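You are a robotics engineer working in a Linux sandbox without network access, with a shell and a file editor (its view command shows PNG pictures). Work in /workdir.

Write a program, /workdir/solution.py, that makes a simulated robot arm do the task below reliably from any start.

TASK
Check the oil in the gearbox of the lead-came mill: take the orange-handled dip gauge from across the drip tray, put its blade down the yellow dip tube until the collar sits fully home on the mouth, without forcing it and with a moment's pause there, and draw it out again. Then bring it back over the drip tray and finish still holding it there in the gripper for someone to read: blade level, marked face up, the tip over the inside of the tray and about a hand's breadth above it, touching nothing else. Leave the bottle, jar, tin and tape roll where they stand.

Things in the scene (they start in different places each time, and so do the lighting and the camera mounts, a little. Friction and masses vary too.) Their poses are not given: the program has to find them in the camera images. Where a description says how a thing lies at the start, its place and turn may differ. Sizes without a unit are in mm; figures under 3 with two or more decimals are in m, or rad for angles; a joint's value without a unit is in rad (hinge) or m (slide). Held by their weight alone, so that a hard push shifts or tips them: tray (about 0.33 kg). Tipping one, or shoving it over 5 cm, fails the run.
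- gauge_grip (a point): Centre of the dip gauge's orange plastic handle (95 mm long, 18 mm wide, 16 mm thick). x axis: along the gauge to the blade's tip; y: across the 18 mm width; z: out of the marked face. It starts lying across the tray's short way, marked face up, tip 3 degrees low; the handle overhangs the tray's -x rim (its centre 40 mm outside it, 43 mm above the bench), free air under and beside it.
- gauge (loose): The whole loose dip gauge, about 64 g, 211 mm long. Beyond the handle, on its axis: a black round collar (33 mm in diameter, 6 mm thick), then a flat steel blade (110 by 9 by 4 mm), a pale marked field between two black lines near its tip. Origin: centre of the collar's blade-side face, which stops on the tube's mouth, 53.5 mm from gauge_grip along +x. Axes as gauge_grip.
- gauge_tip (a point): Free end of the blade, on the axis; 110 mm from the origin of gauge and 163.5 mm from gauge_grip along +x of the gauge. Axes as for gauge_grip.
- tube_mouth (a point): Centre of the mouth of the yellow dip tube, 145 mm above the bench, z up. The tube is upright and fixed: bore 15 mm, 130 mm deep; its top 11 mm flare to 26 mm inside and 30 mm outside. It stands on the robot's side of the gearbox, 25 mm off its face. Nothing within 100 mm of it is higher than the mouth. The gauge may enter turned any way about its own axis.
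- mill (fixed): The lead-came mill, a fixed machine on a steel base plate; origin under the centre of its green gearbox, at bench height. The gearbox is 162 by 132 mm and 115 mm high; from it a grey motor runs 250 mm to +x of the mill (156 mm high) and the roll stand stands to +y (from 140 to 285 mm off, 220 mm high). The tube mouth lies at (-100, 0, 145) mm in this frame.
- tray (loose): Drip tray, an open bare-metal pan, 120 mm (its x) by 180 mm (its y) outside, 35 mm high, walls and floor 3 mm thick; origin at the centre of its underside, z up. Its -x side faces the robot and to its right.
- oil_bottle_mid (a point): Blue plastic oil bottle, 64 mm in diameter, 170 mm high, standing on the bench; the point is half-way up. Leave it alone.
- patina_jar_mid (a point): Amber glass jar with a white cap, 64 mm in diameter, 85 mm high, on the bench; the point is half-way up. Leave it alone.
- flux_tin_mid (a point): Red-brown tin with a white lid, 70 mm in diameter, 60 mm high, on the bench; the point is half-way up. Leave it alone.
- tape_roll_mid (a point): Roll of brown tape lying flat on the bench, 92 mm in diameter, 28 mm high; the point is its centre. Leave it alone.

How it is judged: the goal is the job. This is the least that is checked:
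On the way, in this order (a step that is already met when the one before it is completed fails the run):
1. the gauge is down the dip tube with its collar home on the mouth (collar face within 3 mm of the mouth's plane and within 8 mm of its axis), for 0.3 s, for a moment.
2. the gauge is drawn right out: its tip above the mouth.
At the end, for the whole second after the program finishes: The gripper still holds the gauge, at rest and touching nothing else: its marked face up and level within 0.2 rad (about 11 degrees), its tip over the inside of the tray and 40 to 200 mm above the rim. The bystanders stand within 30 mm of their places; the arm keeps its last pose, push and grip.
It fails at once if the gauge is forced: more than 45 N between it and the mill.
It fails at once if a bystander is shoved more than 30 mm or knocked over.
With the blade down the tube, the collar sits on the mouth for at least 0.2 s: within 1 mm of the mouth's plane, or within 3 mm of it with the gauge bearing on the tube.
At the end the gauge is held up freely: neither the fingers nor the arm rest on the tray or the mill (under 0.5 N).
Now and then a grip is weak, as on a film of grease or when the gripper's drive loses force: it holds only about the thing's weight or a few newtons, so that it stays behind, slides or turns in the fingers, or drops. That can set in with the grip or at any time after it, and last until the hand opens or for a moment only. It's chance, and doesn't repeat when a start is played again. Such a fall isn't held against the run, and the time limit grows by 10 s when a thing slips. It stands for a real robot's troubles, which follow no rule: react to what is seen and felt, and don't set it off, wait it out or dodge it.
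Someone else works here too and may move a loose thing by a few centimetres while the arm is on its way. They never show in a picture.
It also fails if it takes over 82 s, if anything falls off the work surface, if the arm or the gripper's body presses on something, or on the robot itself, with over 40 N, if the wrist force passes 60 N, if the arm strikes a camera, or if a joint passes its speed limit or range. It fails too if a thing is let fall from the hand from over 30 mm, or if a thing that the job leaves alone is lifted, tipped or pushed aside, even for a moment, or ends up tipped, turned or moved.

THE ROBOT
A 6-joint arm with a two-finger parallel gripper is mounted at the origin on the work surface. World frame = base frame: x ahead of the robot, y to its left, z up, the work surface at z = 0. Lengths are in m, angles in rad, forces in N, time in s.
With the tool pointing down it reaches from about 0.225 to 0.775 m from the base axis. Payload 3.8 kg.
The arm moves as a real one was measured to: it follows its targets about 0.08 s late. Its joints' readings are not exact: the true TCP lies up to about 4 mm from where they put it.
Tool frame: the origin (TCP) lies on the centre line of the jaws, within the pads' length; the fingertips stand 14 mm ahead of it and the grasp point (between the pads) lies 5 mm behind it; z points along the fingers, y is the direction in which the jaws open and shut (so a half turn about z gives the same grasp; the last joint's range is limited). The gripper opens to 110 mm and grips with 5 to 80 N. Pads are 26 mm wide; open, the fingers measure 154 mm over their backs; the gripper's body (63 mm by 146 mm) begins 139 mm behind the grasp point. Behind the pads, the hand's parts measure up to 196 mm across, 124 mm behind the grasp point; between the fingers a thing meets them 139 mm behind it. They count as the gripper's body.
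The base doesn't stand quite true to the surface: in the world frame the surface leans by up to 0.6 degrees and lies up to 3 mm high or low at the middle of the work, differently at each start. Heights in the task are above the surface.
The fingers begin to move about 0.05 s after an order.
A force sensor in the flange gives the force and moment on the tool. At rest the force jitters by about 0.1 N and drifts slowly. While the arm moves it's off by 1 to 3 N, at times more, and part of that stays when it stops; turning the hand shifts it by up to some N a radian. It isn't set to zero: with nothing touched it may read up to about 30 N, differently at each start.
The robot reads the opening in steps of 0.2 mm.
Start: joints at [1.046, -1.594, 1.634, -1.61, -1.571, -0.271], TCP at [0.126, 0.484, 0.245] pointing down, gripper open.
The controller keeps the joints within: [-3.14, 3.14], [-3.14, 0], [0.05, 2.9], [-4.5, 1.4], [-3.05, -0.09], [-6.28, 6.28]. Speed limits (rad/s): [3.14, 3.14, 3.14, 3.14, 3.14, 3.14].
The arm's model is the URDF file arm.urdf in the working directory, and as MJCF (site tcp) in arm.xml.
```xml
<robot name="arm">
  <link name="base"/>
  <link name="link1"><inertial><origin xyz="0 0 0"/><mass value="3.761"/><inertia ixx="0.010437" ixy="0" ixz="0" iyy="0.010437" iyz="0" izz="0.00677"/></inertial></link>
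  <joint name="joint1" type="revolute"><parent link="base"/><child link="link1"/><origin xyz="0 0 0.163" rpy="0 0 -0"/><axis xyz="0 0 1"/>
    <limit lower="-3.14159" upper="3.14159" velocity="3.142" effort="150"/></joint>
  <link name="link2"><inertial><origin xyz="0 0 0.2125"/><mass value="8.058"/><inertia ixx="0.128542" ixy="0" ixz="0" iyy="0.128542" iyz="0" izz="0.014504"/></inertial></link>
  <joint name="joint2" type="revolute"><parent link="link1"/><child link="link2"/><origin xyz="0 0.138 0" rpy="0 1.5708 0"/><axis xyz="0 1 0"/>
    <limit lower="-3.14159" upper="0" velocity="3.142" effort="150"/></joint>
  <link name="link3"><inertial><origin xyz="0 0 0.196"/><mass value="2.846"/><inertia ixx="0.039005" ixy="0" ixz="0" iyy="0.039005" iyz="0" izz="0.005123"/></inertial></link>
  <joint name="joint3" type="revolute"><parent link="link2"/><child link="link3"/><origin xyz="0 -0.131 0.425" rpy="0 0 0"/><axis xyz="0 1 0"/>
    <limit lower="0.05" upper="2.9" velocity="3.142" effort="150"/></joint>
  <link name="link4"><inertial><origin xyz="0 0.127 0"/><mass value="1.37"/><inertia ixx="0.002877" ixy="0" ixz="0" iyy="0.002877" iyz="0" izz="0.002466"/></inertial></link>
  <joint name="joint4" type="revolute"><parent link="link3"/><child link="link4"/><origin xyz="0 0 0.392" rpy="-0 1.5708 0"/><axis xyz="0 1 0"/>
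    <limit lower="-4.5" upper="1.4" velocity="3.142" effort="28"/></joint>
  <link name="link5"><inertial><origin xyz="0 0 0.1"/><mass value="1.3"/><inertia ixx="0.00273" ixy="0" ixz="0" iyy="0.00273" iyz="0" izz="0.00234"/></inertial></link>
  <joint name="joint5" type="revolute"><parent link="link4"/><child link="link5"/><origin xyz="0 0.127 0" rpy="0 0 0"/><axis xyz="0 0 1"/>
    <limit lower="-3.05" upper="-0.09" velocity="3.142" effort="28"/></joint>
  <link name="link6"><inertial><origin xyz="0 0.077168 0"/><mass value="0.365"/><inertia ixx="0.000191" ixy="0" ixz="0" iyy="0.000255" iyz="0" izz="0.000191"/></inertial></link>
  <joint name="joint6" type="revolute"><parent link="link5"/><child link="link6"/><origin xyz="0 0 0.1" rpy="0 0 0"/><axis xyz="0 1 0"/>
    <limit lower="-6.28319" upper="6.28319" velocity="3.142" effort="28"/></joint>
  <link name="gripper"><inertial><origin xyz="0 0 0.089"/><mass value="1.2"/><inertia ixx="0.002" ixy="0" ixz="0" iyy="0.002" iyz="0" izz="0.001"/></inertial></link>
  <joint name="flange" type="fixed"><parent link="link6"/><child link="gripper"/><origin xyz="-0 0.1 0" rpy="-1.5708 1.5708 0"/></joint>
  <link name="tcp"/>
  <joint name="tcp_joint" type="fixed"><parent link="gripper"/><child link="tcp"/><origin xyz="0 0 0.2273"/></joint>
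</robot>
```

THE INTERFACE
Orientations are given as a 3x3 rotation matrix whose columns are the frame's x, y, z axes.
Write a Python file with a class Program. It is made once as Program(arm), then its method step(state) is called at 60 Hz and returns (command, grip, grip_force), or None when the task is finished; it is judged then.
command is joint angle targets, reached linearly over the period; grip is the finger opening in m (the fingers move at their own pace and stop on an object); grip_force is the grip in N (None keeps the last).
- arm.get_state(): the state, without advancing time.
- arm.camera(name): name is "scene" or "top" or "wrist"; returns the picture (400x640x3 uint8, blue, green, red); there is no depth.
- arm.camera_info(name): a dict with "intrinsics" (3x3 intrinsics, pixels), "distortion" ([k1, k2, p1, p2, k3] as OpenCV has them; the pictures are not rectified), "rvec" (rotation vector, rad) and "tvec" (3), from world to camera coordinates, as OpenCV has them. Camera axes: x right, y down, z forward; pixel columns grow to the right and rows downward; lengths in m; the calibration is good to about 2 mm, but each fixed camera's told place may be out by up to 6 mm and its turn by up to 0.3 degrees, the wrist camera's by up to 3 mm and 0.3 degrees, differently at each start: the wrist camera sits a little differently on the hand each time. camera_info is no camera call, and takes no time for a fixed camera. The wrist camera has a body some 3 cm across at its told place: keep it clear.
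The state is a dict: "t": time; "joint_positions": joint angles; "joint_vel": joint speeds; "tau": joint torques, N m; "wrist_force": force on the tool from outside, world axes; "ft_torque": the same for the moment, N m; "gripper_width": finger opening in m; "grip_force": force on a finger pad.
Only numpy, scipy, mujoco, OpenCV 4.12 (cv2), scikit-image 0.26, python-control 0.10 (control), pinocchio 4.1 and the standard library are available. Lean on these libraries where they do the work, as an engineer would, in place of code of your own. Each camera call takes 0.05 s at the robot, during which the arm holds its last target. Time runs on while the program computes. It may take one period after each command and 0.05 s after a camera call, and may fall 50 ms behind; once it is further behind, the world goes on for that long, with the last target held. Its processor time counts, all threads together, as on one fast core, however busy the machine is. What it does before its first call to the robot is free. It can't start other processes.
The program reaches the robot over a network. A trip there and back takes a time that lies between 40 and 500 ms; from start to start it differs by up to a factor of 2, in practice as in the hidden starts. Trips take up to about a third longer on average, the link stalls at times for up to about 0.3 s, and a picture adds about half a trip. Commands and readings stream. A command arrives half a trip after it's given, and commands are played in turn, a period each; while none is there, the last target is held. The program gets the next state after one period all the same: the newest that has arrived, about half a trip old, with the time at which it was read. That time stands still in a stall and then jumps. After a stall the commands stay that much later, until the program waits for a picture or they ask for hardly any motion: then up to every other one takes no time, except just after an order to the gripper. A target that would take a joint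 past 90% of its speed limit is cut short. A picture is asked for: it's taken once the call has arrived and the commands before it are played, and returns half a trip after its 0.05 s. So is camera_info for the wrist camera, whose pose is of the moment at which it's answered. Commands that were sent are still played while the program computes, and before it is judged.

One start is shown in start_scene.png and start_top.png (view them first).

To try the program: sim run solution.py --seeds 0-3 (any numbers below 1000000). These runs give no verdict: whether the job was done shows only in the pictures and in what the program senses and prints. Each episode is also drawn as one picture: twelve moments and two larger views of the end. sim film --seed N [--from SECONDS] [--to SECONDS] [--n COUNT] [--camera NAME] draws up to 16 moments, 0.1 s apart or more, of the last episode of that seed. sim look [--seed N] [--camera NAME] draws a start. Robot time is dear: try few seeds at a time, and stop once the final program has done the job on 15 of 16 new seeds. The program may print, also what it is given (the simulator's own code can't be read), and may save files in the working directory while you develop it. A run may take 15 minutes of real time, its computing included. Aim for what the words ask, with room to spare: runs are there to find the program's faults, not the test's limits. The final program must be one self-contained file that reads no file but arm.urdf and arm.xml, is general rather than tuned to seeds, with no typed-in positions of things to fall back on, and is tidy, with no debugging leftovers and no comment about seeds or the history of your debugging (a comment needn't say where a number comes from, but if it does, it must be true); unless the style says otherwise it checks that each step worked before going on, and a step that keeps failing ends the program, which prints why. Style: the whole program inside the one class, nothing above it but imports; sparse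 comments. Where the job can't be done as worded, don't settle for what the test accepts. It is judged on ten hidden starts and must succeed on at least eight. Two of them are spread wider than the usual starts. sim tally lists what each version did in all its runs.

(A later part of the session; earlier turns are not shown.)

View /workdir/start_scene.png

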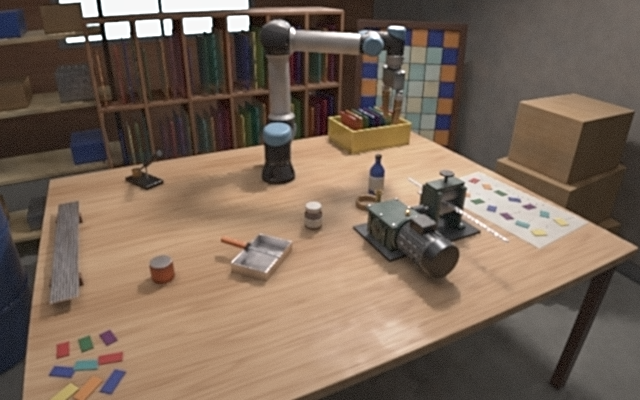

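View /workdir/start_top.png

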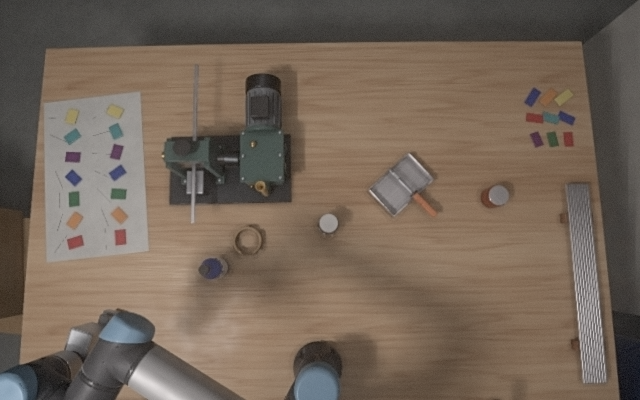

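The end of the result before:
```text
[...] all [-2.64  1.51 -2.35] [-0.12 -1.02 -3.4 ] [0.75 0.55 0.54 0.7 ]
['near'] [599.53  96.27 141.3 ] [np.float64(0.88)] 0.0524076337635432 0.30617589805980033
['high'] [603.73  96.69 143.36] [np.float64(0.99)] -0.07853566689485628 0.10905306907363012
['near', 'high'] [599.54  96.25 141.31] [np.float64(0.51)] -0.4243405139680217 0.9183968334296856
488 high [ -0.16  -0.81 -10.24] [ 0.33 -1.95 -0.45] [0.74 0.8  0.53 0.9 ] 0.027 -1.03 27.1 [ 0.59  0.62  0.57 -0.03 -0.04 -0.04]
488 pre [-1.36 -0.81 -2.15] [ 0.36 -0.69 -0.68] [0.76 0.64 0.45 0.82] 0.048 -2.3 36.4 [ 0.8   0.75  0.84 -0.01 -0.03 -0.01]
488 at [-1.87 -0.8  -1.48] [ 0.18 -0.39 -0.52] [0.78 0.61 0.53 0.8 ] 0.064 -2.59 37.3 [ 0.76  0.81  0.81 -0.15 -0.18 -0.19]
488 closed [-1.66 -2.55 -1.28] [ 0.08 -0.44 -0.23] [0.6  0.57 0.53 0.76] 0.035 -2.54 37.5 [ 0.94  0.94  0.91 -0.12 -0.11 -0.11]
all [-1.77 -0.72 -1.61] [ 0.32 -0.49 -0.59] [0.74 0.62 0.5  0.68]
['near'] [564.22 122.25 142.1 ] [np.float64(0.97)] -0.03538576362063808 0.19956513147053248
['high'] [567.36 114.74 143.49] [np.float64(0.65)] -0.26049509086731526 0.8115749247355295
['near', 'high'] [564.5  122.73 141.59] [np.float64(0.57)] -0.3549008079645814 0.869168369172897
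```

```bash
cd /workdir; cat > solution.py <<'E'
import itertools
from collections import deque
from types import SimpleNamespace

import cv2
import mujoco
import numpy as np
from scipy.interpolate import CubicSpline
from scipy.spatial import ConvexHull
from scipy.spatial.transform import Rotation


class Program:
    """Dips the oil gauge and holds it over the drip tray to be read.

    Poses are 4x4 matrices. `hold` is the gauge's pose in the tool frame; `lean` is
    the angle from the fingers' direction to the blade's. The job is a generator
    that yields once per control period.
    """

    RATE = 60
    LOWER = np.array([-3.0, -3.0, 0.25, -4.35, -2.9, -3.4])
    UPPER = np.array([3.0, -0.15, 2.78, 1.25, -0.25, 3.1])
    UP = np.array([0.0, 0.0, 1.0])
    GRASP_POINT = np.array([0.0, 0.0, -0.005])
    HANDLE = np.array([-0.0535, 0.0, 0.0])
    TIP = np.array([0.110, 0.0, 0.0])
    MARKS = (0.0654, 0.0949)
    MOUTH_HEIGHT = 0.145
    RIM_HEIGHT = 0.035
    READING_HEIGHT = 0.095
    LEANS = np.radians([55, 63, 70])
    GRIP_TO_COLLAR = 0.048
    OPENING = 0.06
    GRIP_FORCE = 30.0
    TRIES = 4
    # Kinds of contour point; the first three index self.parts.
    GRIP, COLLAR, BLADE, MARK, RING = range(5)

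    class Failed(Exception):
        """The job cannot go on."""

    class Retry(Exception):
        """A step did not work and may be tried again."""

    def __init__(self, arm):
        self.arm = arm
        self.model = mujoco.MjModel.from_xml_path("arm.xml")
        self.data = mujoco.MjData(self.model)
        self.parts = self.gauge_parts()
        self.forces = deque(maxlen=8)
        self.opening = self.OPENING
        self.q = self.state = self.hold = self.tray = None
        self.dipped = self.at_tube = False
        self.job = self.run()

    def step(self, state):
        self.state = state
        self.forces.append(np.array(state["wrist_force"]))
        if self.q is None:
            self.q = np.array(state["joint_positions"])
        try:
            next(self.job)
        except StopIteration:
            return None
        except self.Failed as why:
            self.say(f"giving up: {why}")
            return None
        return self.q, self.opening, self.GRIP_FORCE

    def say(self, text):
        print(f"{self.state['t']:5.1f} s  {text}")

    # ---------------------------------------------------------------- the job

    def run(self):
        self.lens = {name: self.arm.camera_info(name) for name in ("top", "wrist")}
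        self.eye = np.linalg.inv(self.fk(self.q)) @ self.camera_pose(self.lens["wrist"])
        self.home = self.fk(self.q)
        self.overview = yield from self.look("top")
        self.survey(self.overview)
        failures = {}
        while True:
            if self.hold is None:
                stage = self.fetch
            elif self.dipped and self.readable():
                stage = self.present
            else:
                stage = self.dip
            try:
                if (yield from stage()):
                    return
            except self.Retry as why:
                self.say(f"{stage.__name__}: {why}")
                failures[stage] = failures.get(stage, 0) + 1
                if failures[stage] >= self.TRIES:
                    raise self.Failed(f"{stage.__name__} keeps failing ({why})")

    def fetch(self):
        if self.at_tube:
            yield from self.fetch_from_tube()
        else:
            yield from self.pick_up((yield from self.scout()))

    def scout(self):
        """Finds the lying gauge from above, then closely with the wrist camera."""
        view, self.overview = self.overview, None
        if view is None:
            yield from self.travel(self.shifted(self.fk(self.q), self.UP * self.headroom()))
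            view = yield from self.look("top")
        spot = self.find_handle(view, self.RIM_HEIGHT)
        if spot is None:
            yield from self.travel(self.home)
            spot = self.find_handle((yield from self.look("top")), self.RIM_HEIGHT)
        if spot is None:
            raise self.Retry("the handle is nowhere to be seen")
        out = self.heading(self.azimuth(spot[:3, 3]))
        place = spot[:3, 3] * [1, 1, 0] - 0.06 * out + 0.26 * self.UP
        yield from self.travel(self.frame(place, -out, -self.UP))
        view = yield from self.look()
        return self.locate_gauge(view, spot[:3, 3], (0.04, 0.02, 0.08, 0.135))

    def pick_up(self, gauge):
        for _ in range(self.TRIES):
            grasp = self.plan_grasp(gauge)
            yield from self.travel(self.shifted(grasp, -0.065 * grasp[:3, 2]))
            before = self.apply(gauge, self.HANDLE)
            gauge = self.locate_gauge((yield from self.look()), before, (before[2],), gauge)
            if np.linalg.norm(self.apply(gauge, self.HANDLE) - before) < 0.02:
                break
        grasp = self.plan_grasp(gauge)
        yield from self.move(self.shifted(grasp, -0.05 * grasp[:3, 2]))
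        if (yield from self.feel(grasp, speed=0.07, lead=0.018, limit=8)):
            yield from self.move(self.shifted(grasp, -0.065 * grasp[:3, 2]))
            raise self.Retry("the fingers met something on the way down")
        yield from self.close_on(gauge)
        yield from self.move(self.shifted(grasp, 0.012 * self.UP))
        try:
            if (yield from self.check_hold()) > 0.005:
                raise self.Retry("the gauge did not come up with the hand")
        except self.Retry:
            yield from self.feel(grasp, speed=0.03, lead=0.004, limit=4)
            yield from self.release()
            raise
        self.say("gauge picked up")

    def close_on(self, gauge):
        """Grips the gauge where it lies and measures how it sits in the fingers."""
        for _ in range(self.TRIES):
            self.opening = 0.0
            yield from self.fingers_done(lambda width: width < 0.024)
            if self.firm():
                break
            self.say("no firm grip, opening again")
            yield from self.release()
        else:
            raise self.Retry("cannot get a firm grip")
        self.hold = self.squared(np.linalg.inv(self.fk(self.q)) @ gauge)
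        try:
            yield from self.check_hold()
        except self.Retry:
            yield from self.release()
            raise

    def release(self):
        self.hold, self.opening = None, self.OPENING
        yield from self.fingers_done(lambda width: width > self.OPENING - 0.005)

    def dip(self):
        yield from self.aim()
        seat = self.upright(self.mouth, self.face_azimuth) @ np.linalg.inv(self.hold)
        yield from self.move(self.shifted(seat, (self.TIP[0] + 0.012) * self.UP))
        if (yield from self.check_hold()) > 0.004:
            raise self.Retry("the gauge moved in the fingers above the tube")
        self.at_tube = True
        try:
            seated = yield from self.insert(seat)
        except self.Retry:
            yield from self.draw_out()
            raise
        self.dipped = self.dipped or seated
        if not (self.firm() and self.readable() and self.centred()):
            self.say("taking a fresh grip while the gauge stands in the tube")
            yield from self.release()
            yield from self.fetch_from_tube()
        else:
            yield from self.draw_out()

    def aim(self):
        """Measures the mouth and the hold from either side of the tube."""
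        for _ in range(self.TRIES):
            self.face_azimuth = self.plan_dip()
            poses = self.viewpoints()
            yield from self.travel(poses[0])
            views = [(yield from self.look())]
            if self.measure_hold(views) > 0.015:
                continue
            yield from self.move(poses[1])
            views.append((yield from self.look()))
            if self.measure_hold(views) < 0.004:
                self.mouth = self.locate_mouth(views)
                return
        raise self.Retry("the gauge keeps moving in the fingers")

    def insert(self, seat):
        """Lowers the collar onto the mouth and pauses there."""
        if (yield from self.feel(self.shifted(seat, 0.092 * self.UP), 0.02, 0.004, 7, True)):
            raise self.Retry("the blade caught on the mouth")
        if not (yield from self.feel(self.lowered_to(seat[2, 3] + 0.007), 0.05, 0.01, 8, True)):
            yield from self.wait(0.3)
            touched = yield from self.feel(self.lowered_to(seat[2, 3] - 0.008), 0.006, 0.001, 3)
        else:
            touched = False
        yield from self.wait(0.6)
        slid = yield from self.check_hold()
        gap = (self.fk(self.q) @ self.hold)[:3, 3] - self.mouth
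        if abs(gap[2]) > 0.005 or np.linalg.norm(gap[:2]) > 0.008 or not (touched or slid > 0.003):
            raise self.Retry(f"the collar is not home ({gap[2] * 1000:.0f} mm above the mouth)")
        self.say("collar home")
        return True

    def draw_out(self):
        if self.hold is not None:
            self.standing = self.fk(self.q) @ self.hold
        self.at_tube = True
        tip = self.apply(self.standing, self.TIP)
        rise = max(self.mouth[2] + 0.03 - tip[2], 0.01)
        if (yield from self.feel(self.shifted(self.fk(self.q), rise * self.UP), 0.09, 0.025, 15, True)):
            raise self.Retry("the blade sticks in the tube")
        yield from self.check_hold()
        tip = self.apply(self.fk(self.q) @ self.hold, self.TIP)
        if tip[2] < self.mouth[2] + 0.01:
            yield from self.move(self.shifted(self.fk(self.q), (self.mouth[2] + 0.03 - tip[2]) * self.UP))
            self.require_gauge()
        self.at_tube = False
        self.say("gauge drawn out")

    def fetch_from_tube(self):
        """Takes the gauge that stands in the tube, from its marked side if that can be reached."""
        self.at_tube = False
        middle = self.azimuth(self.mouth) - np.radians(120)
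        sides = [self.face_azimuth + k * np.pi / 2 for k in (0, 1, -1, 2)]
        side = next(a for a in sides if abs(self.wrap(a - middle)) < np.radians(50))
        from_gauge = np.linalg.inv(self.nominal_hold(self.LEANS[0]))
        grasp = self.upright(self.mouth, side) @ from_gauge
        ready = self.shifted(grasp, -0.05 * grasp[:3, 2])
        here = self.fk(self.q)
        if self.angle(here, grasp) > 0.15:
            yield from self.move(self.shifted(here, -0.07 * here[:3, 2] + 0.03 * self.UP))
        yield from self.move(ready)
        view = yield from self.look()
        gauge, score = self.fit([view], self.upright(self.mouth, self.face_azimuth),
                                (0.002, 0.003, 0.003, 0.03, 0.03, 0.03), self.gauge_contour)
        if min(score[self.GRIP], score[self.COLLAR]) < 0.2:
            raise self.Retry("the gauge is not in the tube")
        grasp = self.upright(gauge[:3, 3], side) @ from_gauge
        if (yield from self.feel(grasp, speed=0.07, lead=0.018, limit=8)):
            raise self.Retry("the fingers met something at the tube")
        self.at_tube = True
        yield from self.close_on(gauge)
        yield from self.draw_out()

    def present(self):
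        yield from self.travel(self.shifted(self.plan_reading(), 0.1 * self.UP))
        for _ in range(self.TRIES + 1):
            view = yield from self.look()
            moved = self.measure_hold([view])
            if not (self.readable() and self.firm()):
                raise self.Retry("the grip gave way")
            self.tray = self.find_tray(view, self.tray)
            gauge = self.fk(self.q) @ self.hold
            x, y, z = self.apply(np.linalg.inv(self.tray) @ gauge, self.TIP)
            level = gauge[2, 2] > np.cos(0.05)
            if moved < 0.004 and level and np.hypot(x, y) < 0.02 and abs(z - self.READING_HEIGHT) < 0.015:
                self.say(f"holding the gauge level, its tip {z * 1000:.0f} mm above the tray's rim")
                return True
            yield from self.travel(self.plan_reading())
        raise self.Retry("the gauge does not stay level over the tray")

    # ---------------------------------------------------------------- the hold

    def nominal_hold(self, lean):
        along = np.array([-np.sin(lean), 0, np.cos(lean)])
        face = np.array([-np.cos(lean), 0, -np.sin(lean)])
        return self.frame(self.GRASP_POINT + self.GRIP_TO_COLLAR * along, along, face)

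    def lean(self, hold):
        return np.arctan2(-hold[0, 0], hold[2, 0])

    def quarter_turns(self, hold):
        """How far the marked face is rolled away from the wrist camera."""
        face = self.nominal_hold(self.lean(hold))[:3, :3].T @ hold[:3, 2]
        return int(np.round(np.arctan2(-face[1], face[2]) / (np.pi / 2))) % 4

    def rolled(self, pose, turns):
        return self.nudged(pose, [0, 0, 0, turns * np.pi / 2, 0, 0])

    def squared(self, hold):
        """The hold once the flat pads have centred and aligned the handle."""
        square = self.rolled(self.nominal_hold(self.lean(hold)), self.quarter_turns(hold))
        square[:3, 3] = hold[:3, 3] * [1, 0, 1]
        return square

    def firm(self):
        return self.state["gripper_width"] > 0.01 and self.state["grip_force"] > 0.6 * self.GRIP_FORCE

    def readable(self):
        return self.quarter_turns(self.hold) == 0 and np.radians(42) < self.lean(self.hold) < np.radians(76)

    def centred(self):
        x, y, z = self.apply(np.linalg.inv(self.hold), self.GRASP_POINT)
        return not self.slipped and abs(x + self.GRIP_TO_COLLAR) < 0.015 and np.hypot(y, z) < 0.012

    def require_gauge(self):
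        if self.state["gripper_width"] < 0.008:
            self.hold, self.opening = None, self.OPENING
            raise self.Retry("the gauge is no longer in the hand")

    def check_hold(self):
        return self.measure_hold([(yield from self.look())])

    # ---------------------------------------------------------------- planning

    def plan_grasp(self, gauge):
        along = gauge[:3, 0]
        across = np.cross(self.UP, along)
        lying = self.frame(gauge[:3, 3], along, np.cross(along, across / np.linalg.norm(across)))
        floor = max(min(gauge[2, 3] - 0.0165, self.apply(gauge, self.TIP)[2] - 0.002), -0.002)
        options = []
        for lean in self.LEANS:
            tool = lying @ np.linalg.inv(self.nominal_hold(lean))
            lowest = self.apply(tool, self.hand_points())[:, 2].min()
            options.append(self.shifted(tool, max(floor + 0.004 - lowest, 0) * self.UP))
        return options[self.best(options, "the handle")]

    def plan_dip(self):
        """Chooses where the marked face points while the gauge is in the tube."""
        turns = self.quarter_turns(self.hold)
        sides = {0: (130, 115, 145, 100, 160, 85), 1: (163, 150), 2: (77, 163, 120), 3: (77, 90)}[turns]
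        faces = [self.azimuth(self.mouth) - np.radians(side) - turns * np.pi / 2 for side in sides]
        options = [self.upright(self.mouth, face) @ np.linalg.inv(self.hold) for face in faces]
        return faces[self.best(options, "the tube", rise=0.15)]

    def viewpoints(self):
        """Two tool poses, the tip left and right of the mouth and the mouth in plain view."""
        tool = self.upright(self.mouth + 0.14 * self.UP, self.face_azimuth) @ np.linalg.inv(self.hold)
        back = np.cross(self.UP, tool[:3, 1])
        view = SimpleNamespace(K=self.lens["wrist"]["intrinsics"])
        for shift in sorted(np.arange(-0.15, 0.15, 0.01), key=abs):
            view.pose = self.shifted(tool, shift * back) @ self.eye
            if 65 < self.project(view, self.mouth)[1] < 180:
                break
        return [self.shifted(tool, shift * back + side * tool[:3, 1]) for side in (-0.035, 0.035)]

    def plan_reading(self):
        tip = self.tray[:3, 3] + self.READING_HEIGHT * self.UP
        options = []
        for turn in np.radians([35, 55, 15, 75, 95, -5, 115]):
            along = self.heading(self.azimuth(tip) + turn + np.radians(15))
            options.append(self.frame(tip - self.TIP[0] * along, along, self.UP) @ np.linalg.inv(self.hold))
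        return options[self.best(options, "the place over the tray", rise=0.1)]

    def best(self, options, what, rise=0.06):
        """Index of the first reachable tool pose with ample room, else of the roomiest."""
        room = []
        for tool in options:
            q, above = self.solve(tool), self.solve(self.shifted(tool, rise * self.UP))
            room.append(-1 if q is None or above is None else self.clearance(q))
            if room[-1] > 0.02:
                break
        if max(room) < 0:
            raise self.Retry(f"no free way to reach {what}")
        return int(np.argmax(room))

    def hand_points(self):
        half = max(self.opening, 0.018) / 2
        sections = [(0.014, 0.013, half + 0.004), (-0.025, 0.013, half + 0.02),
                    (-0.06, 0.013, half + 0.03), (-0.095, 0.02, half + 0.043),
                    (-0.13, 0.02, half + 0.043), (-0.144, 0.032, 0.073),
                    (-0.185, 0.032, 0.073), (-0.225, 0.04, 0.073), (-0.29, 0.045, 0.045)]
        points = [self.grid((-x, x), np.linspace(-y, y, 5), (z,)) for z, x, y in sections]
        return np.vstack(points + [self.eye[:3, 3] + self.grid(*[(-0.017, 0.017)] * 3)])

    def clearance(self, q):
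        """Least distance from the hand to the things on the bench and to the upper arm."""
        points = self.apply(self.fk(q), self.hand_points())
        gaps = []
        for pose, half, radius in self.obstacles:
            local = self.apply(np.linalg.inv(pose), points)
            aside = np.linalg.norm((np.abs(local[:, :2]) - half).clip(0), axis=1) - radius
            gaps.append(np.maximum(aside, local[:, 2]).min())
        shoulder = self.data.body("link2")
        for along in np.linspace(0, 0.425, 8):
            centre = shoulder.xpos + along * shoulder.xmat[2::3]
            gaps.append(np.linalg.norm(points - centre, axis=1).min() - 0.065)
        return min(gaps)

    def headroom(self, tool=None):
        """The rise after which the hand, and a gauge hanging from it, pass over everything."""
        tool = self.fk(self.q) if tool is None else tool
        lowest = self.apply(tool, self.hand_points())[:, 2].min()
        if self.hold is None:
            return max(0.24 - lowest, 0)
        return max(0.195 + np.linalg.norm(self.apply(self.hold, self.TIP)) - tool[2, 3], 0)

    # ---------------------------------------------------------------- motion

    def wait(self, seconds):
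        for _ in range(round(seconds * self.RATE)):
            yield

    def fingers_done(self, arrived):
        widths = deque(maxlen=10)
        stamp = None
        for _ in range(3 * self.RATE):
            yield
            if self.state["t"] != stamp:
                stamp = self.state["t"]
                widths.append(self.state["gripper_width"])
            if len(widths) == widths.maxlen and np.ptp(widths) < 0.0005 and arrived(widths[-1]):
                return

    def timed(self, knots):
        """Joint increments, one per period, of a minimum-jerk pass through the knots."""
        knots = np.array(knots)
        if np.abs(knots[-1] - knots[0]).max() < 1e-4:
            return np.zeros((0, 6))
        places = np.array([self.fk(q)[:3, 3] for q in knots])
        length = np.linalg.norm(np.diff(places, axis=0), axis=1).sum()
        turn = np.abs(np.diff(knots, axis=0)).max(0) * (len(knots) - 1)
        seconds = max(0.35, 2.0 * np.sqrt(length), 1.1 * np.sqrt(turn.max()), turn.max() / 1.1)
        u = np.linspace(0, 1, int(seconds * self.RATE) + 1)
        path = CubicSpline(np.linspace(0, 1, len(knots)), knots)(u**3 * (10 - 15 * u + 6 * u**2))
        return np.diff(path, axis=0)

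    def line(self, q, goal):
        start = self.fk(q)
        turn = Rotation.from_matrix(start[:3, :3].T @ goal[:3, :3]).as_rotvec()
        knots = [q]
        for u in np.linspace(0, 1, 9)[1:]:
            pose = self.nudged(start, np.r_[0, 0, 0, u * turn])
            knots.append(self.ik(self.shifted(pose, u * (goal[:3, 3] - start[:3, 3])), knots[-1]))
            if knots[-1] is None:
                raise self.Retry("a straight move leaves the arm's range")
        return knots

    def play(self, *segments):
        """Plays segments in turn, each beginning as the one before is dying down."""
        steps = np.zeros((0, 6))
        for more in map(self.timed, segments):
            overlap = int(0.45 * min(len(steps), len(more), self.RATE))
            steps = np.vstack([steps, np.zeros((len(more) - overlap, 6))])
            steps[len(steps) - len(more):] += more
        for increment in steps:
            self.q = self.q + increment
            yield

    def move(self, goal):
        yield from self.play(self.line(self.q, goal))

    def travel(self, goal):
        """Goes straight if the way is short and free, otherwise up, across and down."""
        here, target = self.fk(self.q), self.solve(goal)
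        if target is None:
            raise self.Retry("a pose is out of reach")
        near = np.linalg.norm((goal - here)[:2, 3]) < 0.06 and self.angle(here, goal) < 0.3
        if near and np.abs(target - self.q).max() < 1.5:
            yield from self.move(goal)
            return
        for extra in np.arange(0, 0.16, 0.03):
            up = self.line(self.q, self.shifted(here, (self.headroom(here) + extra) * self.UP))
            down = self.line(target, self.shifted(goal, (self.headroom(goal) + extra) * self.UP))[::-1]
            across = np.linspace(up[-1], down[0], 12)
            if all(self.headroom(self.fk(q)) < 0.012 and self.clearance(q) > 0.015 for q in across):
                yield from self.play(up, across, down)
                return
        raise self.Retry("no free way across the bench")

    def feel(self, goal, speed, lead, limit, give=False):
        """Moves straight to the goal; stops and returns True when resisted by `limit`.

        The target stays within `lead` of the last reported position, which bounds the
        overrun whatever the link does. With `give`, it yields to sideways forces.
        """
        yield from self.settle()
        zero = np.mean(self.forces, axis=0)
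        start = self.fk(self.q)[:3, 3]
        length = np.linalg.norm(goal[:3, 3] - start)
        way = (goal[:3, 3] - start) / max(length, 1e-9)
        sent, pace, aside = 0.0, 0.0, np.zeros(3)
        for _ in range(20 * self.RATE):
            done = (self.fk(self.state["joint_positions"])[:3, 3] - start) @ way
            force = np.mean(list(self.forces)[-3:], axis=0) - zero
            sideways = force - (force @ way) * way
            push = np.linalg.norm(sideways)
            resisted = -force @ way > limit or push > 20
            if resisted:
                sent = min(sent, done + 0.0002)
            elif done > length - 0.0003:
                return False
            else:
                if give and push > 3.5:
                    aside += sideways / push * 0.003 / self.RATE
                room = min(done + lead, length) - sent
                pace = np.clip(min(pace + 0.3 / self.RATE, 20 * room + 0.001), 0, speed)
                sent += np.clip(room, 0, pace / self.RATE)
            q = self.ik(self.shifted(goal, (sent - length) * way + aside), self.q)
            if q is None:
                raise self.Retry("a straight move leaves the arm's range")
            self.q = q
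            yield
            if resisted:
                return True
        return True

    def settle(self):
        for _ in range(self.RATE):
            if np.abs(self.state["joint_positions"] - self.q).max() < 5e-4:
                break
            yield
        yield from self.wait(self.forces.maxlen / self.RATE)

    def lowered_to(self, height):
        tool = self.fk(self.q)
        tool[2, 3] = height
        return tool

    # ---------------------------------------------------------------- kinematics

    def fk(self, q):
        self.data.qpos[:] = q
        mujoco.mj_kinematics(self.model, self.data)
        pose = np.eye(4)
        pose[:3, :3] = self.data.site_xmat[0].reshape(3, 3)
        pose[:3, 3] = self.data.site_xpos[0]
        return pose

    def ik(self, goal, q):
        jacobian = np.zeros((6, 6))
        for _ in range(40):
            pose = self.fk(q)
            turn = Rotation.from_matrix(goal[:3, :3] @ pose[:3, :3].T).as_rotvec()
            error = np.r_[goal[:3, 3] - pose[:3, 3], turn]
            if np.abs(error).max() < 1e-6:
                return q if np.all(((q > self.LOWER) & (q < self.UPPER))[:5]) else None
            mujoco.mj_comPos(self.model, self.data)
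            mujoco.mj_jacSite(self.model, self.data, jacobian[:3], jacobian[3:], 0)
            change = np.linalg.solve(jacobian.T @ jacobian + 1e-6 * np.eye(6), jacobian.T @ error)
            q = q + change * min(1, 0.4 / np.abs(change).max())
        return None

    def solve(self, goal):
        """Elbow-up joint angles for a tool pose, or None."""
        base = self.azimuth(goal[:3, 3] - 0.3 * goal[:3, 2]) - 0.3
        seeds = [np.array([base, -1.5, 1.8, -1.9, -1.5, last]) for last in (-2.4, -0.8, 0.8, 2.4)]
        q = self.ik(goal, min(seeds, key=lambda seed: self.angle(self.fk(seed), goal)))
        if q is not None:
            q[5] = self.wrap(q[5] + 0.15) - 0.15
        return q

    # ---------------------------------------------------------------- finding things

    def look(self, name="wrist"):
        yield from self.wait(0.25 if name == "wrist" else 0)
        lens = self.lens[name]
        image = cv2.undistort(self.arm.camera(name), lens["intrinsics"], lens["distortion"])
        self.state = self.arm.get_state()
        return self.make_view(name, image, self.fk(self.q), self.state["gripper_width"])

    def make_view(self, name, image, tool, width):
        lens, image = self.lens[name], image.astype(np.float32)
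        view = SimpleNamespace(K=lens["intrinsics"], tool=tool, fingers=self.finger_parts(width),
                               pose=tool @ self.eye if name == "wrist" else self.camera_pose(lens),
                               image=cv2.GaussianBlur(image, (0, 0), 0.6))
        # Log colour ratios hardly change with the brightness of the light.
        blue, green, red = cv2.split(np.log(cv2.GaussianBlur(image, (0, 0), 0.8) + 4))
        view.red, view.yellow = red - green, green - blue
        view.free = np.ones(red.shape, np.float32)
        for points, _ in view.fingers:
            outline = cv2.convexHull(self.project(view, self.apply(tool, points)).round().astype(np.int32))
            cv2.fillConvexPoly(view.free, outline, 0)
        return view

    def plan_view(self, view, height, centre, span, pitch):
        """Red and yellow, relative to the bench, resampled onto a level square."""
        ticks = np.arange(-span, span + pitch / 2, pitch)
        x, y = np.meshgrid(centre[0] + ticks, centre[1] + ticks)
        places = np.dstack([x, y, np.full_like(x, height)])
        pixels = self.project(view, places).astype(np.float32)
        seen = cv2.remap(view.free, pixels, None, cv2.INTER_NEAREST) > 0
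        seen &= (np.hypot(x, y) < 0.85) & (np.hypot(x, y) > 0.15)
        if not seen.any():
            raise self.Retry("the place is out of the camera's view")
        red, yellow = (cv2.remap(c, pixels, None, cv2.INTER_LINEAR) for c in (view.red, view.yellow))
        return SimpleNamespace(red=(red - np.median(red[seen])) * seen, places=places, pitch=pitch,
                               yellow=(yellow - np.median(yellow[seen])) * seen)

    def match(self, plan, evidence, size, border, turns=36):
        """Best pose of a rectangle (a disc if turns is 1) that is full inside and empty around."""
        reach = int((np.hypot(*size) / 2 + 1.5 * border) / plan.pitch) + 1
        x, y = np.mgrid[-reach:reach + 1, -reach:reach + 1][::-1] * plan.pitch
        evidence, found = evidence.clip(0, 1).astype(np.float32), []
        for yaw in np.arange(turns) * np.pi / turns:
            u, v = x * np.cos(yaw) + y * np.sin(yaw), y * np.cos(yaw) - x * np.sin(yaw)
            outside = np.maximum(np.abs(u) - size[0] / 2, np.abs(v) - size[1] / 2)
            if turns == 1:
                outside = np.hypot(u, v) - size[0] / 2
            inner, outer = outside < 0, (outside > border / 3) & (outside < border * 4 / 3)
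            score = cv2.filter2D(evidence, -1, (inner / inner.sum() - outer / outer.sum()).astype(np.float32))
            _, peak, _, (column, row) = cv2.minMaxLoc(score)
            found.append((peak, self.frame(plan.places[row, column], self.heading(yaw), self.UP)))
        return max(found, key=lambda item: item[0])

    def survey(self, view):
        """Finds the mill, its tube, the tray and the taller bystanders in the top picture."""
        plan = self.plan_view(view, 0.115, (0.4, 0), 0.7, 0.005)
        score, gearbox = self.match(plan, (plan.yellow - plan.red) / 0.12, (0.162, 0.132), 0.02)
        if score < 0.3:
            raise self.Failed("the gearbox is not in the top picture")
        if gearbox[:3, 0] @ gearbox[:3, 3] < 0:
            gearbox = self.nudged(gearbox, [0, 0, 0, 0, 0, np.pi])
        plan = self.plan_view(view, self.MOUTH_HEIGHT, self.apply(gearbox, [-0.1, 0, 0]), 0.05, 0.002)
        score, mouth = self.match(plan, plan.yellow / plan.yellow.max(), (0.03, 0.03), 0.01, 1)
        if score < 0.2:
            raise self.Failed("the dip tube is not in the top picture")
        self.mouth = mouth[:3, 3]
        # Each obstacle is (pose of its top, half sizes, corner radius).
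        self.obstacles = [(self.nudged(gearbox, [x, y, top - 0.115, 0, 0, 0]), half, 0.005)
                          for x, y, top, half in ((0, 0, 0.115, (0.081, 0.066)),
                                                  (0.165, 0, 0.156, (0.085, 0.055)),
                                                  (0, 0.2125, 0.22, (0.06, 0.0725)))]
        self.obstacles.append((self.shifted(np.eye(4), 0.25 * self.UP), 0, 0.09))
        plan = self.plan_view(view, 0.11, (0.4, 0), 0.7, 0.004)
        score, bottle = self.match(plan, (-plan.yellow - 0.25) / 0.2, (0.064, 0.064), 0.015, 1)
        if score > 0.25:
            self.obstacles.append((self.shifted(bottle, 0.06 * self.UP), 0, 0.034))
        plan = self.plan_view(view, 0.075, (0.4, 0), 0.7, 0.004)
        lids = self.greyness(plan)
        for _ in range(3):
            score, lid = self.match(plan, lids, (0.067, 0.067), 0.012, 1)
            if score > 0.6:
                self.obstacles.append((self.shifted(lid, 0.01 * self.UP), 0, 0.036))
            lids[np.linalg.norm(plan.places - lid[:3, 3], axis=2) < 0.045] = 0
        try:
            self.tray = self.find_tray(view)
        except self.Retry as why:
            raise self.Failed(why)

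    def greyness(self, plan):
        return -(plan.red + plan.yellow) / 0.22

    def find_tray(self, view, last=None):
        """Pose of the middle of the tray's rim."""
        centre, span = ((0.4, 0), 0.7) if last is None else (last[:3, 3], 0.22)
        plan = self.plan_view(view, self.RIM_HEIGHT, centre, span, 0.005)
        score, tray = self.match(plan, self.greyness(plan), (0.12, 0.18), 0.02)
        if score < 0.4:
            raise self.Retry("the tray is not to be seen")
        return tray

    def find_handle(self, view, height, near=None):
        centre, span, pitch = ((0.4, 0), 0.7, 0.003) if near is None else (near, 0.15, 0.0015)
        plan = self.plan_view(view, height, centre, span, pitch)
        score, handle = self.match(plan, (plan.red - 0.3 * plan.yellow - 0.03) / 0.13, (0.095, 0.018), 0.009)
        return handle if score > 0.5 else None

    def locate_gauge(self, view, near, heights, last=None):
        """Pose of the lying gauge from a wrist picture."""
        sigma, found = (0.01, 0.01, 0.015, 0.03, 0.12, 0.1), []
        if last is not None:
            found.append(self.fit([view], last, sigma, self.gauge_contour))
        for height in heights:
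            if any(self.convincing(score) for _, score in found):
                break
            handle = self.find_handle(view, height, near)
            if handle is None:
                continue
            for pitch, yaw in itertools.product((0.04, 0.16, 0.3, -0.1), (0, np.pi)):
                guess = self.nudged(self.nudged(handle, [0, 0, 0, 0, 0, yaw]), [0, 0, 0, 0, pitch, 0])
                found.append(self.fit([view], self.nudged(guess, np.r_[-self.HANDLE, 0, 0, 0]),
                                      sigma, self.gauge_contour))
                if self.convincing(found[-1][1]):
                    break
        gauge, score = max(found, key=lambda item: self.merit(item[1]), default=(None, None))
        if gauge is None or min(score[self.GRIP], score[self.COLLAR]) < 0.3:
            raise self.Retry("the wrist camera does not find the gauge")
        return gauge

    def merit(self, score):
        return sum(score.get(kind, 0) for kind in (self.GRIP, self.COLLAR, self.BLADE, self.MARK))

    def convincing(self, score):
        return score.get(self.MARK, 0) > 0.6 and min(score[self.GRIP], score[self.COLLAR]) > 0.3

    def locate_mouth(self, views):
        view = views[0]
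        ticks = np.arange(-0.03, 0.03, 0.001)
        centres = self.mouth + self.grid(ticks, ticks, (0,))
        circle = np.array([self.heading(a) for a in np.arange(24) * np.pi / 12])
        pixels = [self.project(view, centres[:, None] + r * circle).astype(np.float32)
                  for r in (0.0105, 0.0138, 0.017)]
        bright = np.log(view.image[..., 1:].mean(2) + 20)
        inner, ring, outer = (cv2.remap(bright, p, None, cv2.INTER_LINEAR) for p in pixels)
        yellow = cv2.remap(view.yellow - np.median(view.yellow), pixels[0], None, cv2.INTER_LINEAR)
        score = (ring - inner).clip(-0.3, 0.3) + (ring - outer).clip(-0.3, 0.3) + yellow.clip(-0.2, 0.2)
        guess = self.shifted(np.eye(4), centres[score.mean(1).argmax()])
        mouth, score = self.fit(views, guess, (0.01, 0.01, 0.01, 1e-4, 1e-4, 1e-4), self.mouth_contour)
        if score[self.RING] < 0.4 or abs(mouth[2, 3] - self.MOUTH_HEIGHT) > 0.015:
            raise self.Retry("the wrist camera does not find the tube's mouth")
        return mouth[:3, 3]

    def measure_hold(self, views):
        """Updates the hold from wrist pictures; returns how far the gauge has moved in the hand."""
        self.require_gauge()
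        views = [SimpleNamespace(**{**vars(v), "tool": np.eye(4), "pose": self.eye}) for v in views]
        hold, score = self.fit_hold(views, self.hold)
        if not self.convincing(score):
            found = [(hold, score)] + [self.fit_hold(views, h) for h in self.hold_candidates(views[-1])]
            hold, score = max(found, key=lambda item: self.merit(item[1]))
            if self.merit(score) < 0.9:
                raise self.Retry("the wrist camera does not make out the gauge in the hand")
        ends = np.array([self.TIP, self.HANDLE])
        moved = np.linalg.norm(self.apply(hold, ends) - self.apply(self.hold, ends), axis=1).max()
        self.hold, self.slipped = hold, moved > 0.004
        return moved

    def fit_hold(self, views, guess):
        turns = self.quarter_turns(guess)
        sigma = (0.005, 0.004, 0.004, 0.01, 0.01, 0.06) if turns % 2 else (0.005, 0.004, 0.004, 0.01, 0.06, 0.01)
        return self.fit(views, guess, sigma, self.gauge_contour, (6, 4, 3, 2, 2))

    def hold_candidates(self, view):
        return []

    # ---------------------------------------------------------------- edge fitting

    def gauge_parts(self):
        ball = np.array([v / np.linalg.norm(v) for v in self.grid(*[(-1, 0, 1)] * 3) if v.any()])
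        core = self.grid((-0.0985, -0.0085), (-0.0065, 0.0065), (-0.0055, 0.0055))
        handle = (core[:, None] + 0.0025 * ball).reshape(-1, 3)
        collar = np.array([(x, 0.0165 * np.cos(a), 0.0165 * np.sin(a))
                           for x in (-0.006, 0) for a in np.arange(24) * np.pi / 12])
        blade = self.grid((0, self.TIP[0]), (-0.0045, 0.0045), (-0.002, 0.002))
        return [self.solid(points) for points in (handle, collar, blade)]

    def finger_parts(self, width):
        points = np.vstack([self.grid((-0.013, 0.013), (0, 0.003), (0.014,)),
                            self.grid((-0.013, 0.013), (0, 0.04), (-0.06, -0.14))]) + [0, width / 2, 0]
        return [self.solid(points * [1, side, 1]) for side in (-1, 1)]

    def solid(self, points):
        hull = ConvexHull(points)
        return points[hull.vertices], np.unique(hull.equations.round(7), axis=0)

    def hidden(self, points, eye, planes):
        """Whether the line from each point to the eye passes through a convex solid."""
        at_point, at_eye = points @ planes[:, :3].T + planes[:, 3], planes[:, :3] @ eye + planes[:, 3]
        crossing = at_point / (at_point - at_eye + 1e-12)
        enter = np.where(at_eye < at_point, crossing, 0).max(1).clip(0, None)
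        leave = np.where(at_eye > at_point, crossing, 1).min(1).clip(None, 1)
        return leave - enter > 0.002

    def gauge_contour(self, view, pose):
        """Visible outline and mark points of the gauge, their image normals and their kinds."""
        eye = self.apply(np.linalg.inv(pose), view.pose[:3, 3])
        pieces = []
        for kind, (corners, _) in enumerate(self.parts):
            pixels = self.project(view, self.apply(pose, corners))
            ring = cv2.convexHull(pixels.astype(np.float32), returnPoints=False)[:, 0]
            ring = np.r_[ring, ring[0]]
            sides = np.diff(pixels[ring], axis=0)
            lengths = np.hypot(*sides.T)
            counts = np.r_[0, np.cumsum(lengths / np.where(lengths > 30, 5, 2))]
            at = np.arange(0.5, min(counts[-1], 400))
            points = np.column_stack([np.interp(at, counts, c) for c in corners[ring].T])
            pieces.append((points, sides[np.searchsorted(counts, at) - 1], np.full(len(at), kind)))
        if eye[2] > 0.25 * np.linalg.norm(eye - self.TIP):
            points = self.grid(self.MARKS, np.linspace(-0.003, 0.003, 7), (0.002,))
            ends = [self.project(view, self.apply(pose, points + [0, y, 0])) for y in (0, 0.001)]
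            pieces.append((points, ends[1] - ends[0], np.full(len(points), self.MARK)))
        points, tangents, kinds = (np.concatenate(column) for column in zip(*pieces))
        # Where handle and blade meet the collar the edges are washed out by reflections.
        keep = (kinds == self.COLLAR) | (np.abs(points[:, 0] + 0.003) > 0.008)
        for kind, (_, planes) in enumerate(self.parts):
            keep &= (np.minimum(kinds, self.BLADE) == kind) | ~self.hidden(points, eye, planes)
        to_tool = np.linalg.inv(view.tool)
        for _, planes in view.fingers:
            keep &= ~self.hidden(self.apply(to_tool @ pose, points), self.apply(to_tool, view.pose[:3, 3]), planes)
        return points[keep], self.normals(tangents[keep]), kinds[keep]

    def mouth_contour(self, view, pose):
        points = np.array([0.0138 * self.heading(a) for a in np.arange(48) * np.pi / 24])
        pixels = self.project(view, self.apply(pose, points))
        return points, self.normals(np.roll(pixels, 1, 0) - np.roll(pixels, -1, 0)), np.full(48, self.RING)

    def normals(self, tangents):
        return tangents[:, ::-1] * [1, -1] / (np.hypot(*tangents.T)[:, None] + 1e-12)

    def find_edges(self, view, pixels, normals, kinds, reach):
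        """Offset along each normal to the nearest clear edge, dark mark or bright ring; and its clarity."""
        offsets = np.arange(-reach - 2, reach + 2.01, 0.5)
        samples = (pixels[:, None] + offsets[:, None] * normals[:, None]).astype(np.float32)
        profile = cv2.remap(view.image, samples, None, cv2.INTER_LINEAR, borderMode=cv2.BORDER_REPLICATE)
        profile /= profile.mean((1, 2), keepdims=True) + 25
        slope, grey = profile[:, 5:-3] - profile[:, 3:-5], profile.mean(2)
        edge = np.sqrt(slope.mean(2) ** 2 + 12 * slope.var(2))
        sign = ((kinds == self.RING) * 1.0 - (kinds == self.MARK))[:, None]
        response = np.where(sign, sign * (grey[:, 4:-4] - (grey[:, :-8] + grey[:, 8:]) / 2), edge)
        left, middle, right, offsets = response[:, :-2], response[:, 1:-1], response[:, 2:], offsets[5:-5]
        appeal = np.sqrt(middle.clip(0, 0.5)) * np.exp(-0.7 * (offsets / reach) ** 2)
        appeal *= (middle >= left) & (middle > right)
        pick = np.arange(len(pixels)), appeal.argmax(1)
        a, b, c = left[pick], middle[pick], right[pick]
        fraction = ((a - c) / (a - 2 * b + c - 1e-9)).clip(-1, 1)
        return offsets[pick[1]] + fraction / 4, ((b - 0.02) / 0.1).clip(0, 1) * (appeal[pick] > 0)

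    def fit(self, views, guess, sigma, contour, reaches=(10, 8, 6, 4, 3, 2, 2)):
        """Robustly fits a model's contour to the pictures; returns the pose and the share matched by kind."""
        change, prior = np.zeros(6), np.diag(1 / np.square(sigma))
        for reach in reaches:
            pose, rows = self.nudged(guess, change), []
            probes = [self.nudged(guess, change + 1e-5 * axis) for axis in np.eye(6)]
            for view in views:
                points, normals, kinds = contour(view, pose)
                if len(points):
                    pixels = self.project(view, self.apply(pose, points))
                    slopes = [((self.project(view, self.apply(p, points)) - pixels) * normals).sum(1) for p in probes]
                    rows.append((np.column_stack(slopes) / 1e-5, kinds,
                                 *self.find_edges(view, pixels, normals, kinds, reach)))
            if not rows:
                return guess, dict.fromkeys(range(5), 0)
            jacobian, kinds, offsets, clarity = (np.concatenate(column) for column in zip(*rows))
            residual = offsets
            for scale in (1, 0.6, 0.4, 0.3):
                weighted = jacobian.T * clarity / (1 + (residual / (scale * reach)) ** 2) ** 2
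                update = np.linalg.solve(weighted @ jacobian + prior, weighted @ offsets - prior @ change)
                residual = offsets - jacobian @ update
            change += update
        matched = clarity * np.exp(-0.5 * (residual / 0.8) ** 2)
        return self.nudged(guess, change), {k: matched[kinds == k].sum() / max((kinds == k).sum(), 8) for k in range(5)}

    # ---------------------------------------------------------------- geometry

    def camera_pose(self, lens):
        pose = np.eye(4)
        pose[:3, :3], pose[:3, 3] = cv2.Rodrigues(np.array(lens["rvec"]))[0], lens["tvec"]
        return np.linalg.inv(pose)

    def project(self, view, points):
        local = (points - view.pose[:3, 3]) @ view.pose[:3, :3]
        return local[..., :2] / np.maximum(local[..., 2:], 0.01) * np.diag(view.K)[:2] + view.K[:2, 2]

    def frame(self, origin, x, z):
        pose = np.eye(4)
        pose[:3] = np.column_stack([x, np.cross(z, x), z, origin])
        return pose

    def upright(self, collar, face_azimuth):
        return self.frame(collar, -self.UP, self.heading(face_azimuth))

    def apply(self, pose, points):
        return np.asarray(points) @ pose[:3, :3].T + pose[:3, 3]

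    def shifted(self, pose, offset):
        pose = pose.copy()
        pose[:3, 3] += offset
        return pose

    def nudged(self, pose, twist):
        """The pose moved by a translation and a rotation vector in its own axes."""
        change = np.eye(4)
        change[:3, :3], change[:3, 3] = cv2.Rodrigues(np.array(twist[3:], float))[0], twist[:3]
        return pose @ change

    def angle(self, a, b):
        return Rotation.from_matrix(a[:3, :3].T @ b[:3, :3]).magnitude()

    def azimuth(self, vector):
        return np.arctan2(vector[1], vector[0])

    def heading(self, azimuth):
        return np.array([np.cos(azimuth), np.sin(azimuth), 0.0])

    def wrap(self, angle):
        return (angle + np.pi) % (2 * np.pi) - np.pi

    def grid(self, *ticks):
        return np.array(list(itertools.product(*ticks)), float)
E
cat > dev/t2.py <<'E'
import sys; sys.path.insert(0,'.')
from solution import *; import pickle,time,glob
np.set_printoptions(precision=3,suppress=True)
s=Program(None); p=pickle.load(open('dev/p0.pkl','rb')); s.lens={k:p[k][1] for k in p}
s.q=np.array([1.0457,-1.5943,1.6338,-1.6103,-1.5708,-0.2713]); s.eye=np.linalg.inv(s.fk(s.q))@s.camera_pose(s.lens['wrist'])
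m=s.match
def match(*a):
    r=m(*a); sc.append(round(r[0],2)); return r
s.match=match; o=[]
for i in range(int(sys.argv[1]),int(sys.argv[2])):
    im=cv2.undistort(cv2.imread(f'dev/top_{i}.png'),s.lens['top']['intrinsics'],s.lens['top']['distortion']); sc=[]; t=time.process_time()
    v=s.make_view('top',im,s.fk(s.q),.11); s.survey(v); h=s.find_handle(v,.035); print(i,sc,round(time.process_time()-t,2))
    def box(T,h,c): cv2.polylines(im,[s.project(v,s.apply(T,np.array([[1,1,0],[1,-1,0],[-1,-1,0],[-1,1,0]])*[*h,0])).round().astype(np.int32)],True,c)
    for T,hh,r in s.obstacles: box(T,np.zeros(2)+hh+r,(0,255,255))
    box(s.tray,(.06,.09),(0,255,0)); cv2.circle(im,s.project(v,s.mouth).round().astype(int),2,(0,0,255),-1)
    if h is not None: box(h,(.05,.012),(255,0,0))
    o.append(im[60:310,130:540])
cv2.imwrite('m.png',np.vstack([np.hstack(o[i:i+4]) for i in range(0,len(o),4)]))
E
python dev/t2.py 0 24
```

View /workdir/m.png

```text
0 [0.75, 0.31, 0.89, 0.94, 0.63, 0.56, 0.96, 0.6] 4.15
1 [0.77, 0.31, 0.93, 0.9, 0.78, 0.65, 0.97, 0.65] 3.06
2 [0.8, 0.35, 0.69, 0.92, 0.76, 0.54, 0.94, 0.7] 3.62
3 [0.75, 0.35, 0.57, 0.89, 0.89, 0.75, 0.91, 0.67] 3.52
4 [0.7, 0.38, 0.79, 0.9, 0.89, 0.66, 0.97, 0.78] 3.51
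5 [0.81, 0.3, 0.7, 0.89, 0.87, 0.7, 0.95, 0.79] 3.14
6 [0.83, 0.48, 0.63, 0.92, 0.73, 0.67, 0.88, 0.73] 3.4
7 [0.7, 0.28, 0.85, 0.88, 0.71, 0.58, 0.91, 0.64] 3.35
8 [0.79, 0.28, 0.57, 0.93, 0.75, 0.72, 0.96, 0.74] 3.47
9 [0.79, 0.28, 0.7, 0.92, 0.83, 0.6, 0.97, 0.67] 4.38
10 [0.79, 0.31, 0.63, 0.88, 0.88, 0.78, 0.95, 0.69] 3.62
11 [0.8, 0.36, 0.71, 0.84, 0.83, 0.77, 0.95, 0.8] 3.44
12 [0.77, 0.31, 0.84, 0.96, 0.88, 0.56, 0.93, 0.8] 3.47
13 [0.77, 0.4, 0.54, 0.94, 0.88, 0.58, 0.95, 0.69] 3.31
14 [0.77, 0.27, 0.85, 0.91, 0.63, 0.55, 0.82, 0.78] 3.87
15 [0.76, 0.34, 0.65, 0.9, 0.7, 0.62, 0.73, 0.77] 3.98
16 [0.82, 0.32, 0.84, 0.92, 0.65, 0.56, 0.96, 0.71] 3.73
17 [0.83, 0.36, 0.57, 0.85, 0.81, 0.49, 0.94, 0.76] 3.63
18 [0.79, 0.33, 0.88, 0.91, 0.79, 0.73, 0.94, 0.65] 4.19
19 [0.79, 0.34, 0.76, 0.94, 0.64, 0.6, 0.9, 0.86] 3.68
20 [0.79, 0.3, 0.75, 0.87, 0.8, 0.7, 0.95, 0.7] 4.14
21 [0.44, 0.35, 0.82, 0.88, 0.62, 0.55, 0.9, 0.7] 3.52
22 [0.65, 0.33, 0.92, 0.89, 0.86, 0.69, 0.95, 0.75] 3.4
23 [0.77, 0.34, 0.86, 0.93, 0.76, 0.57, 0.86, 0.62] 4.28
```

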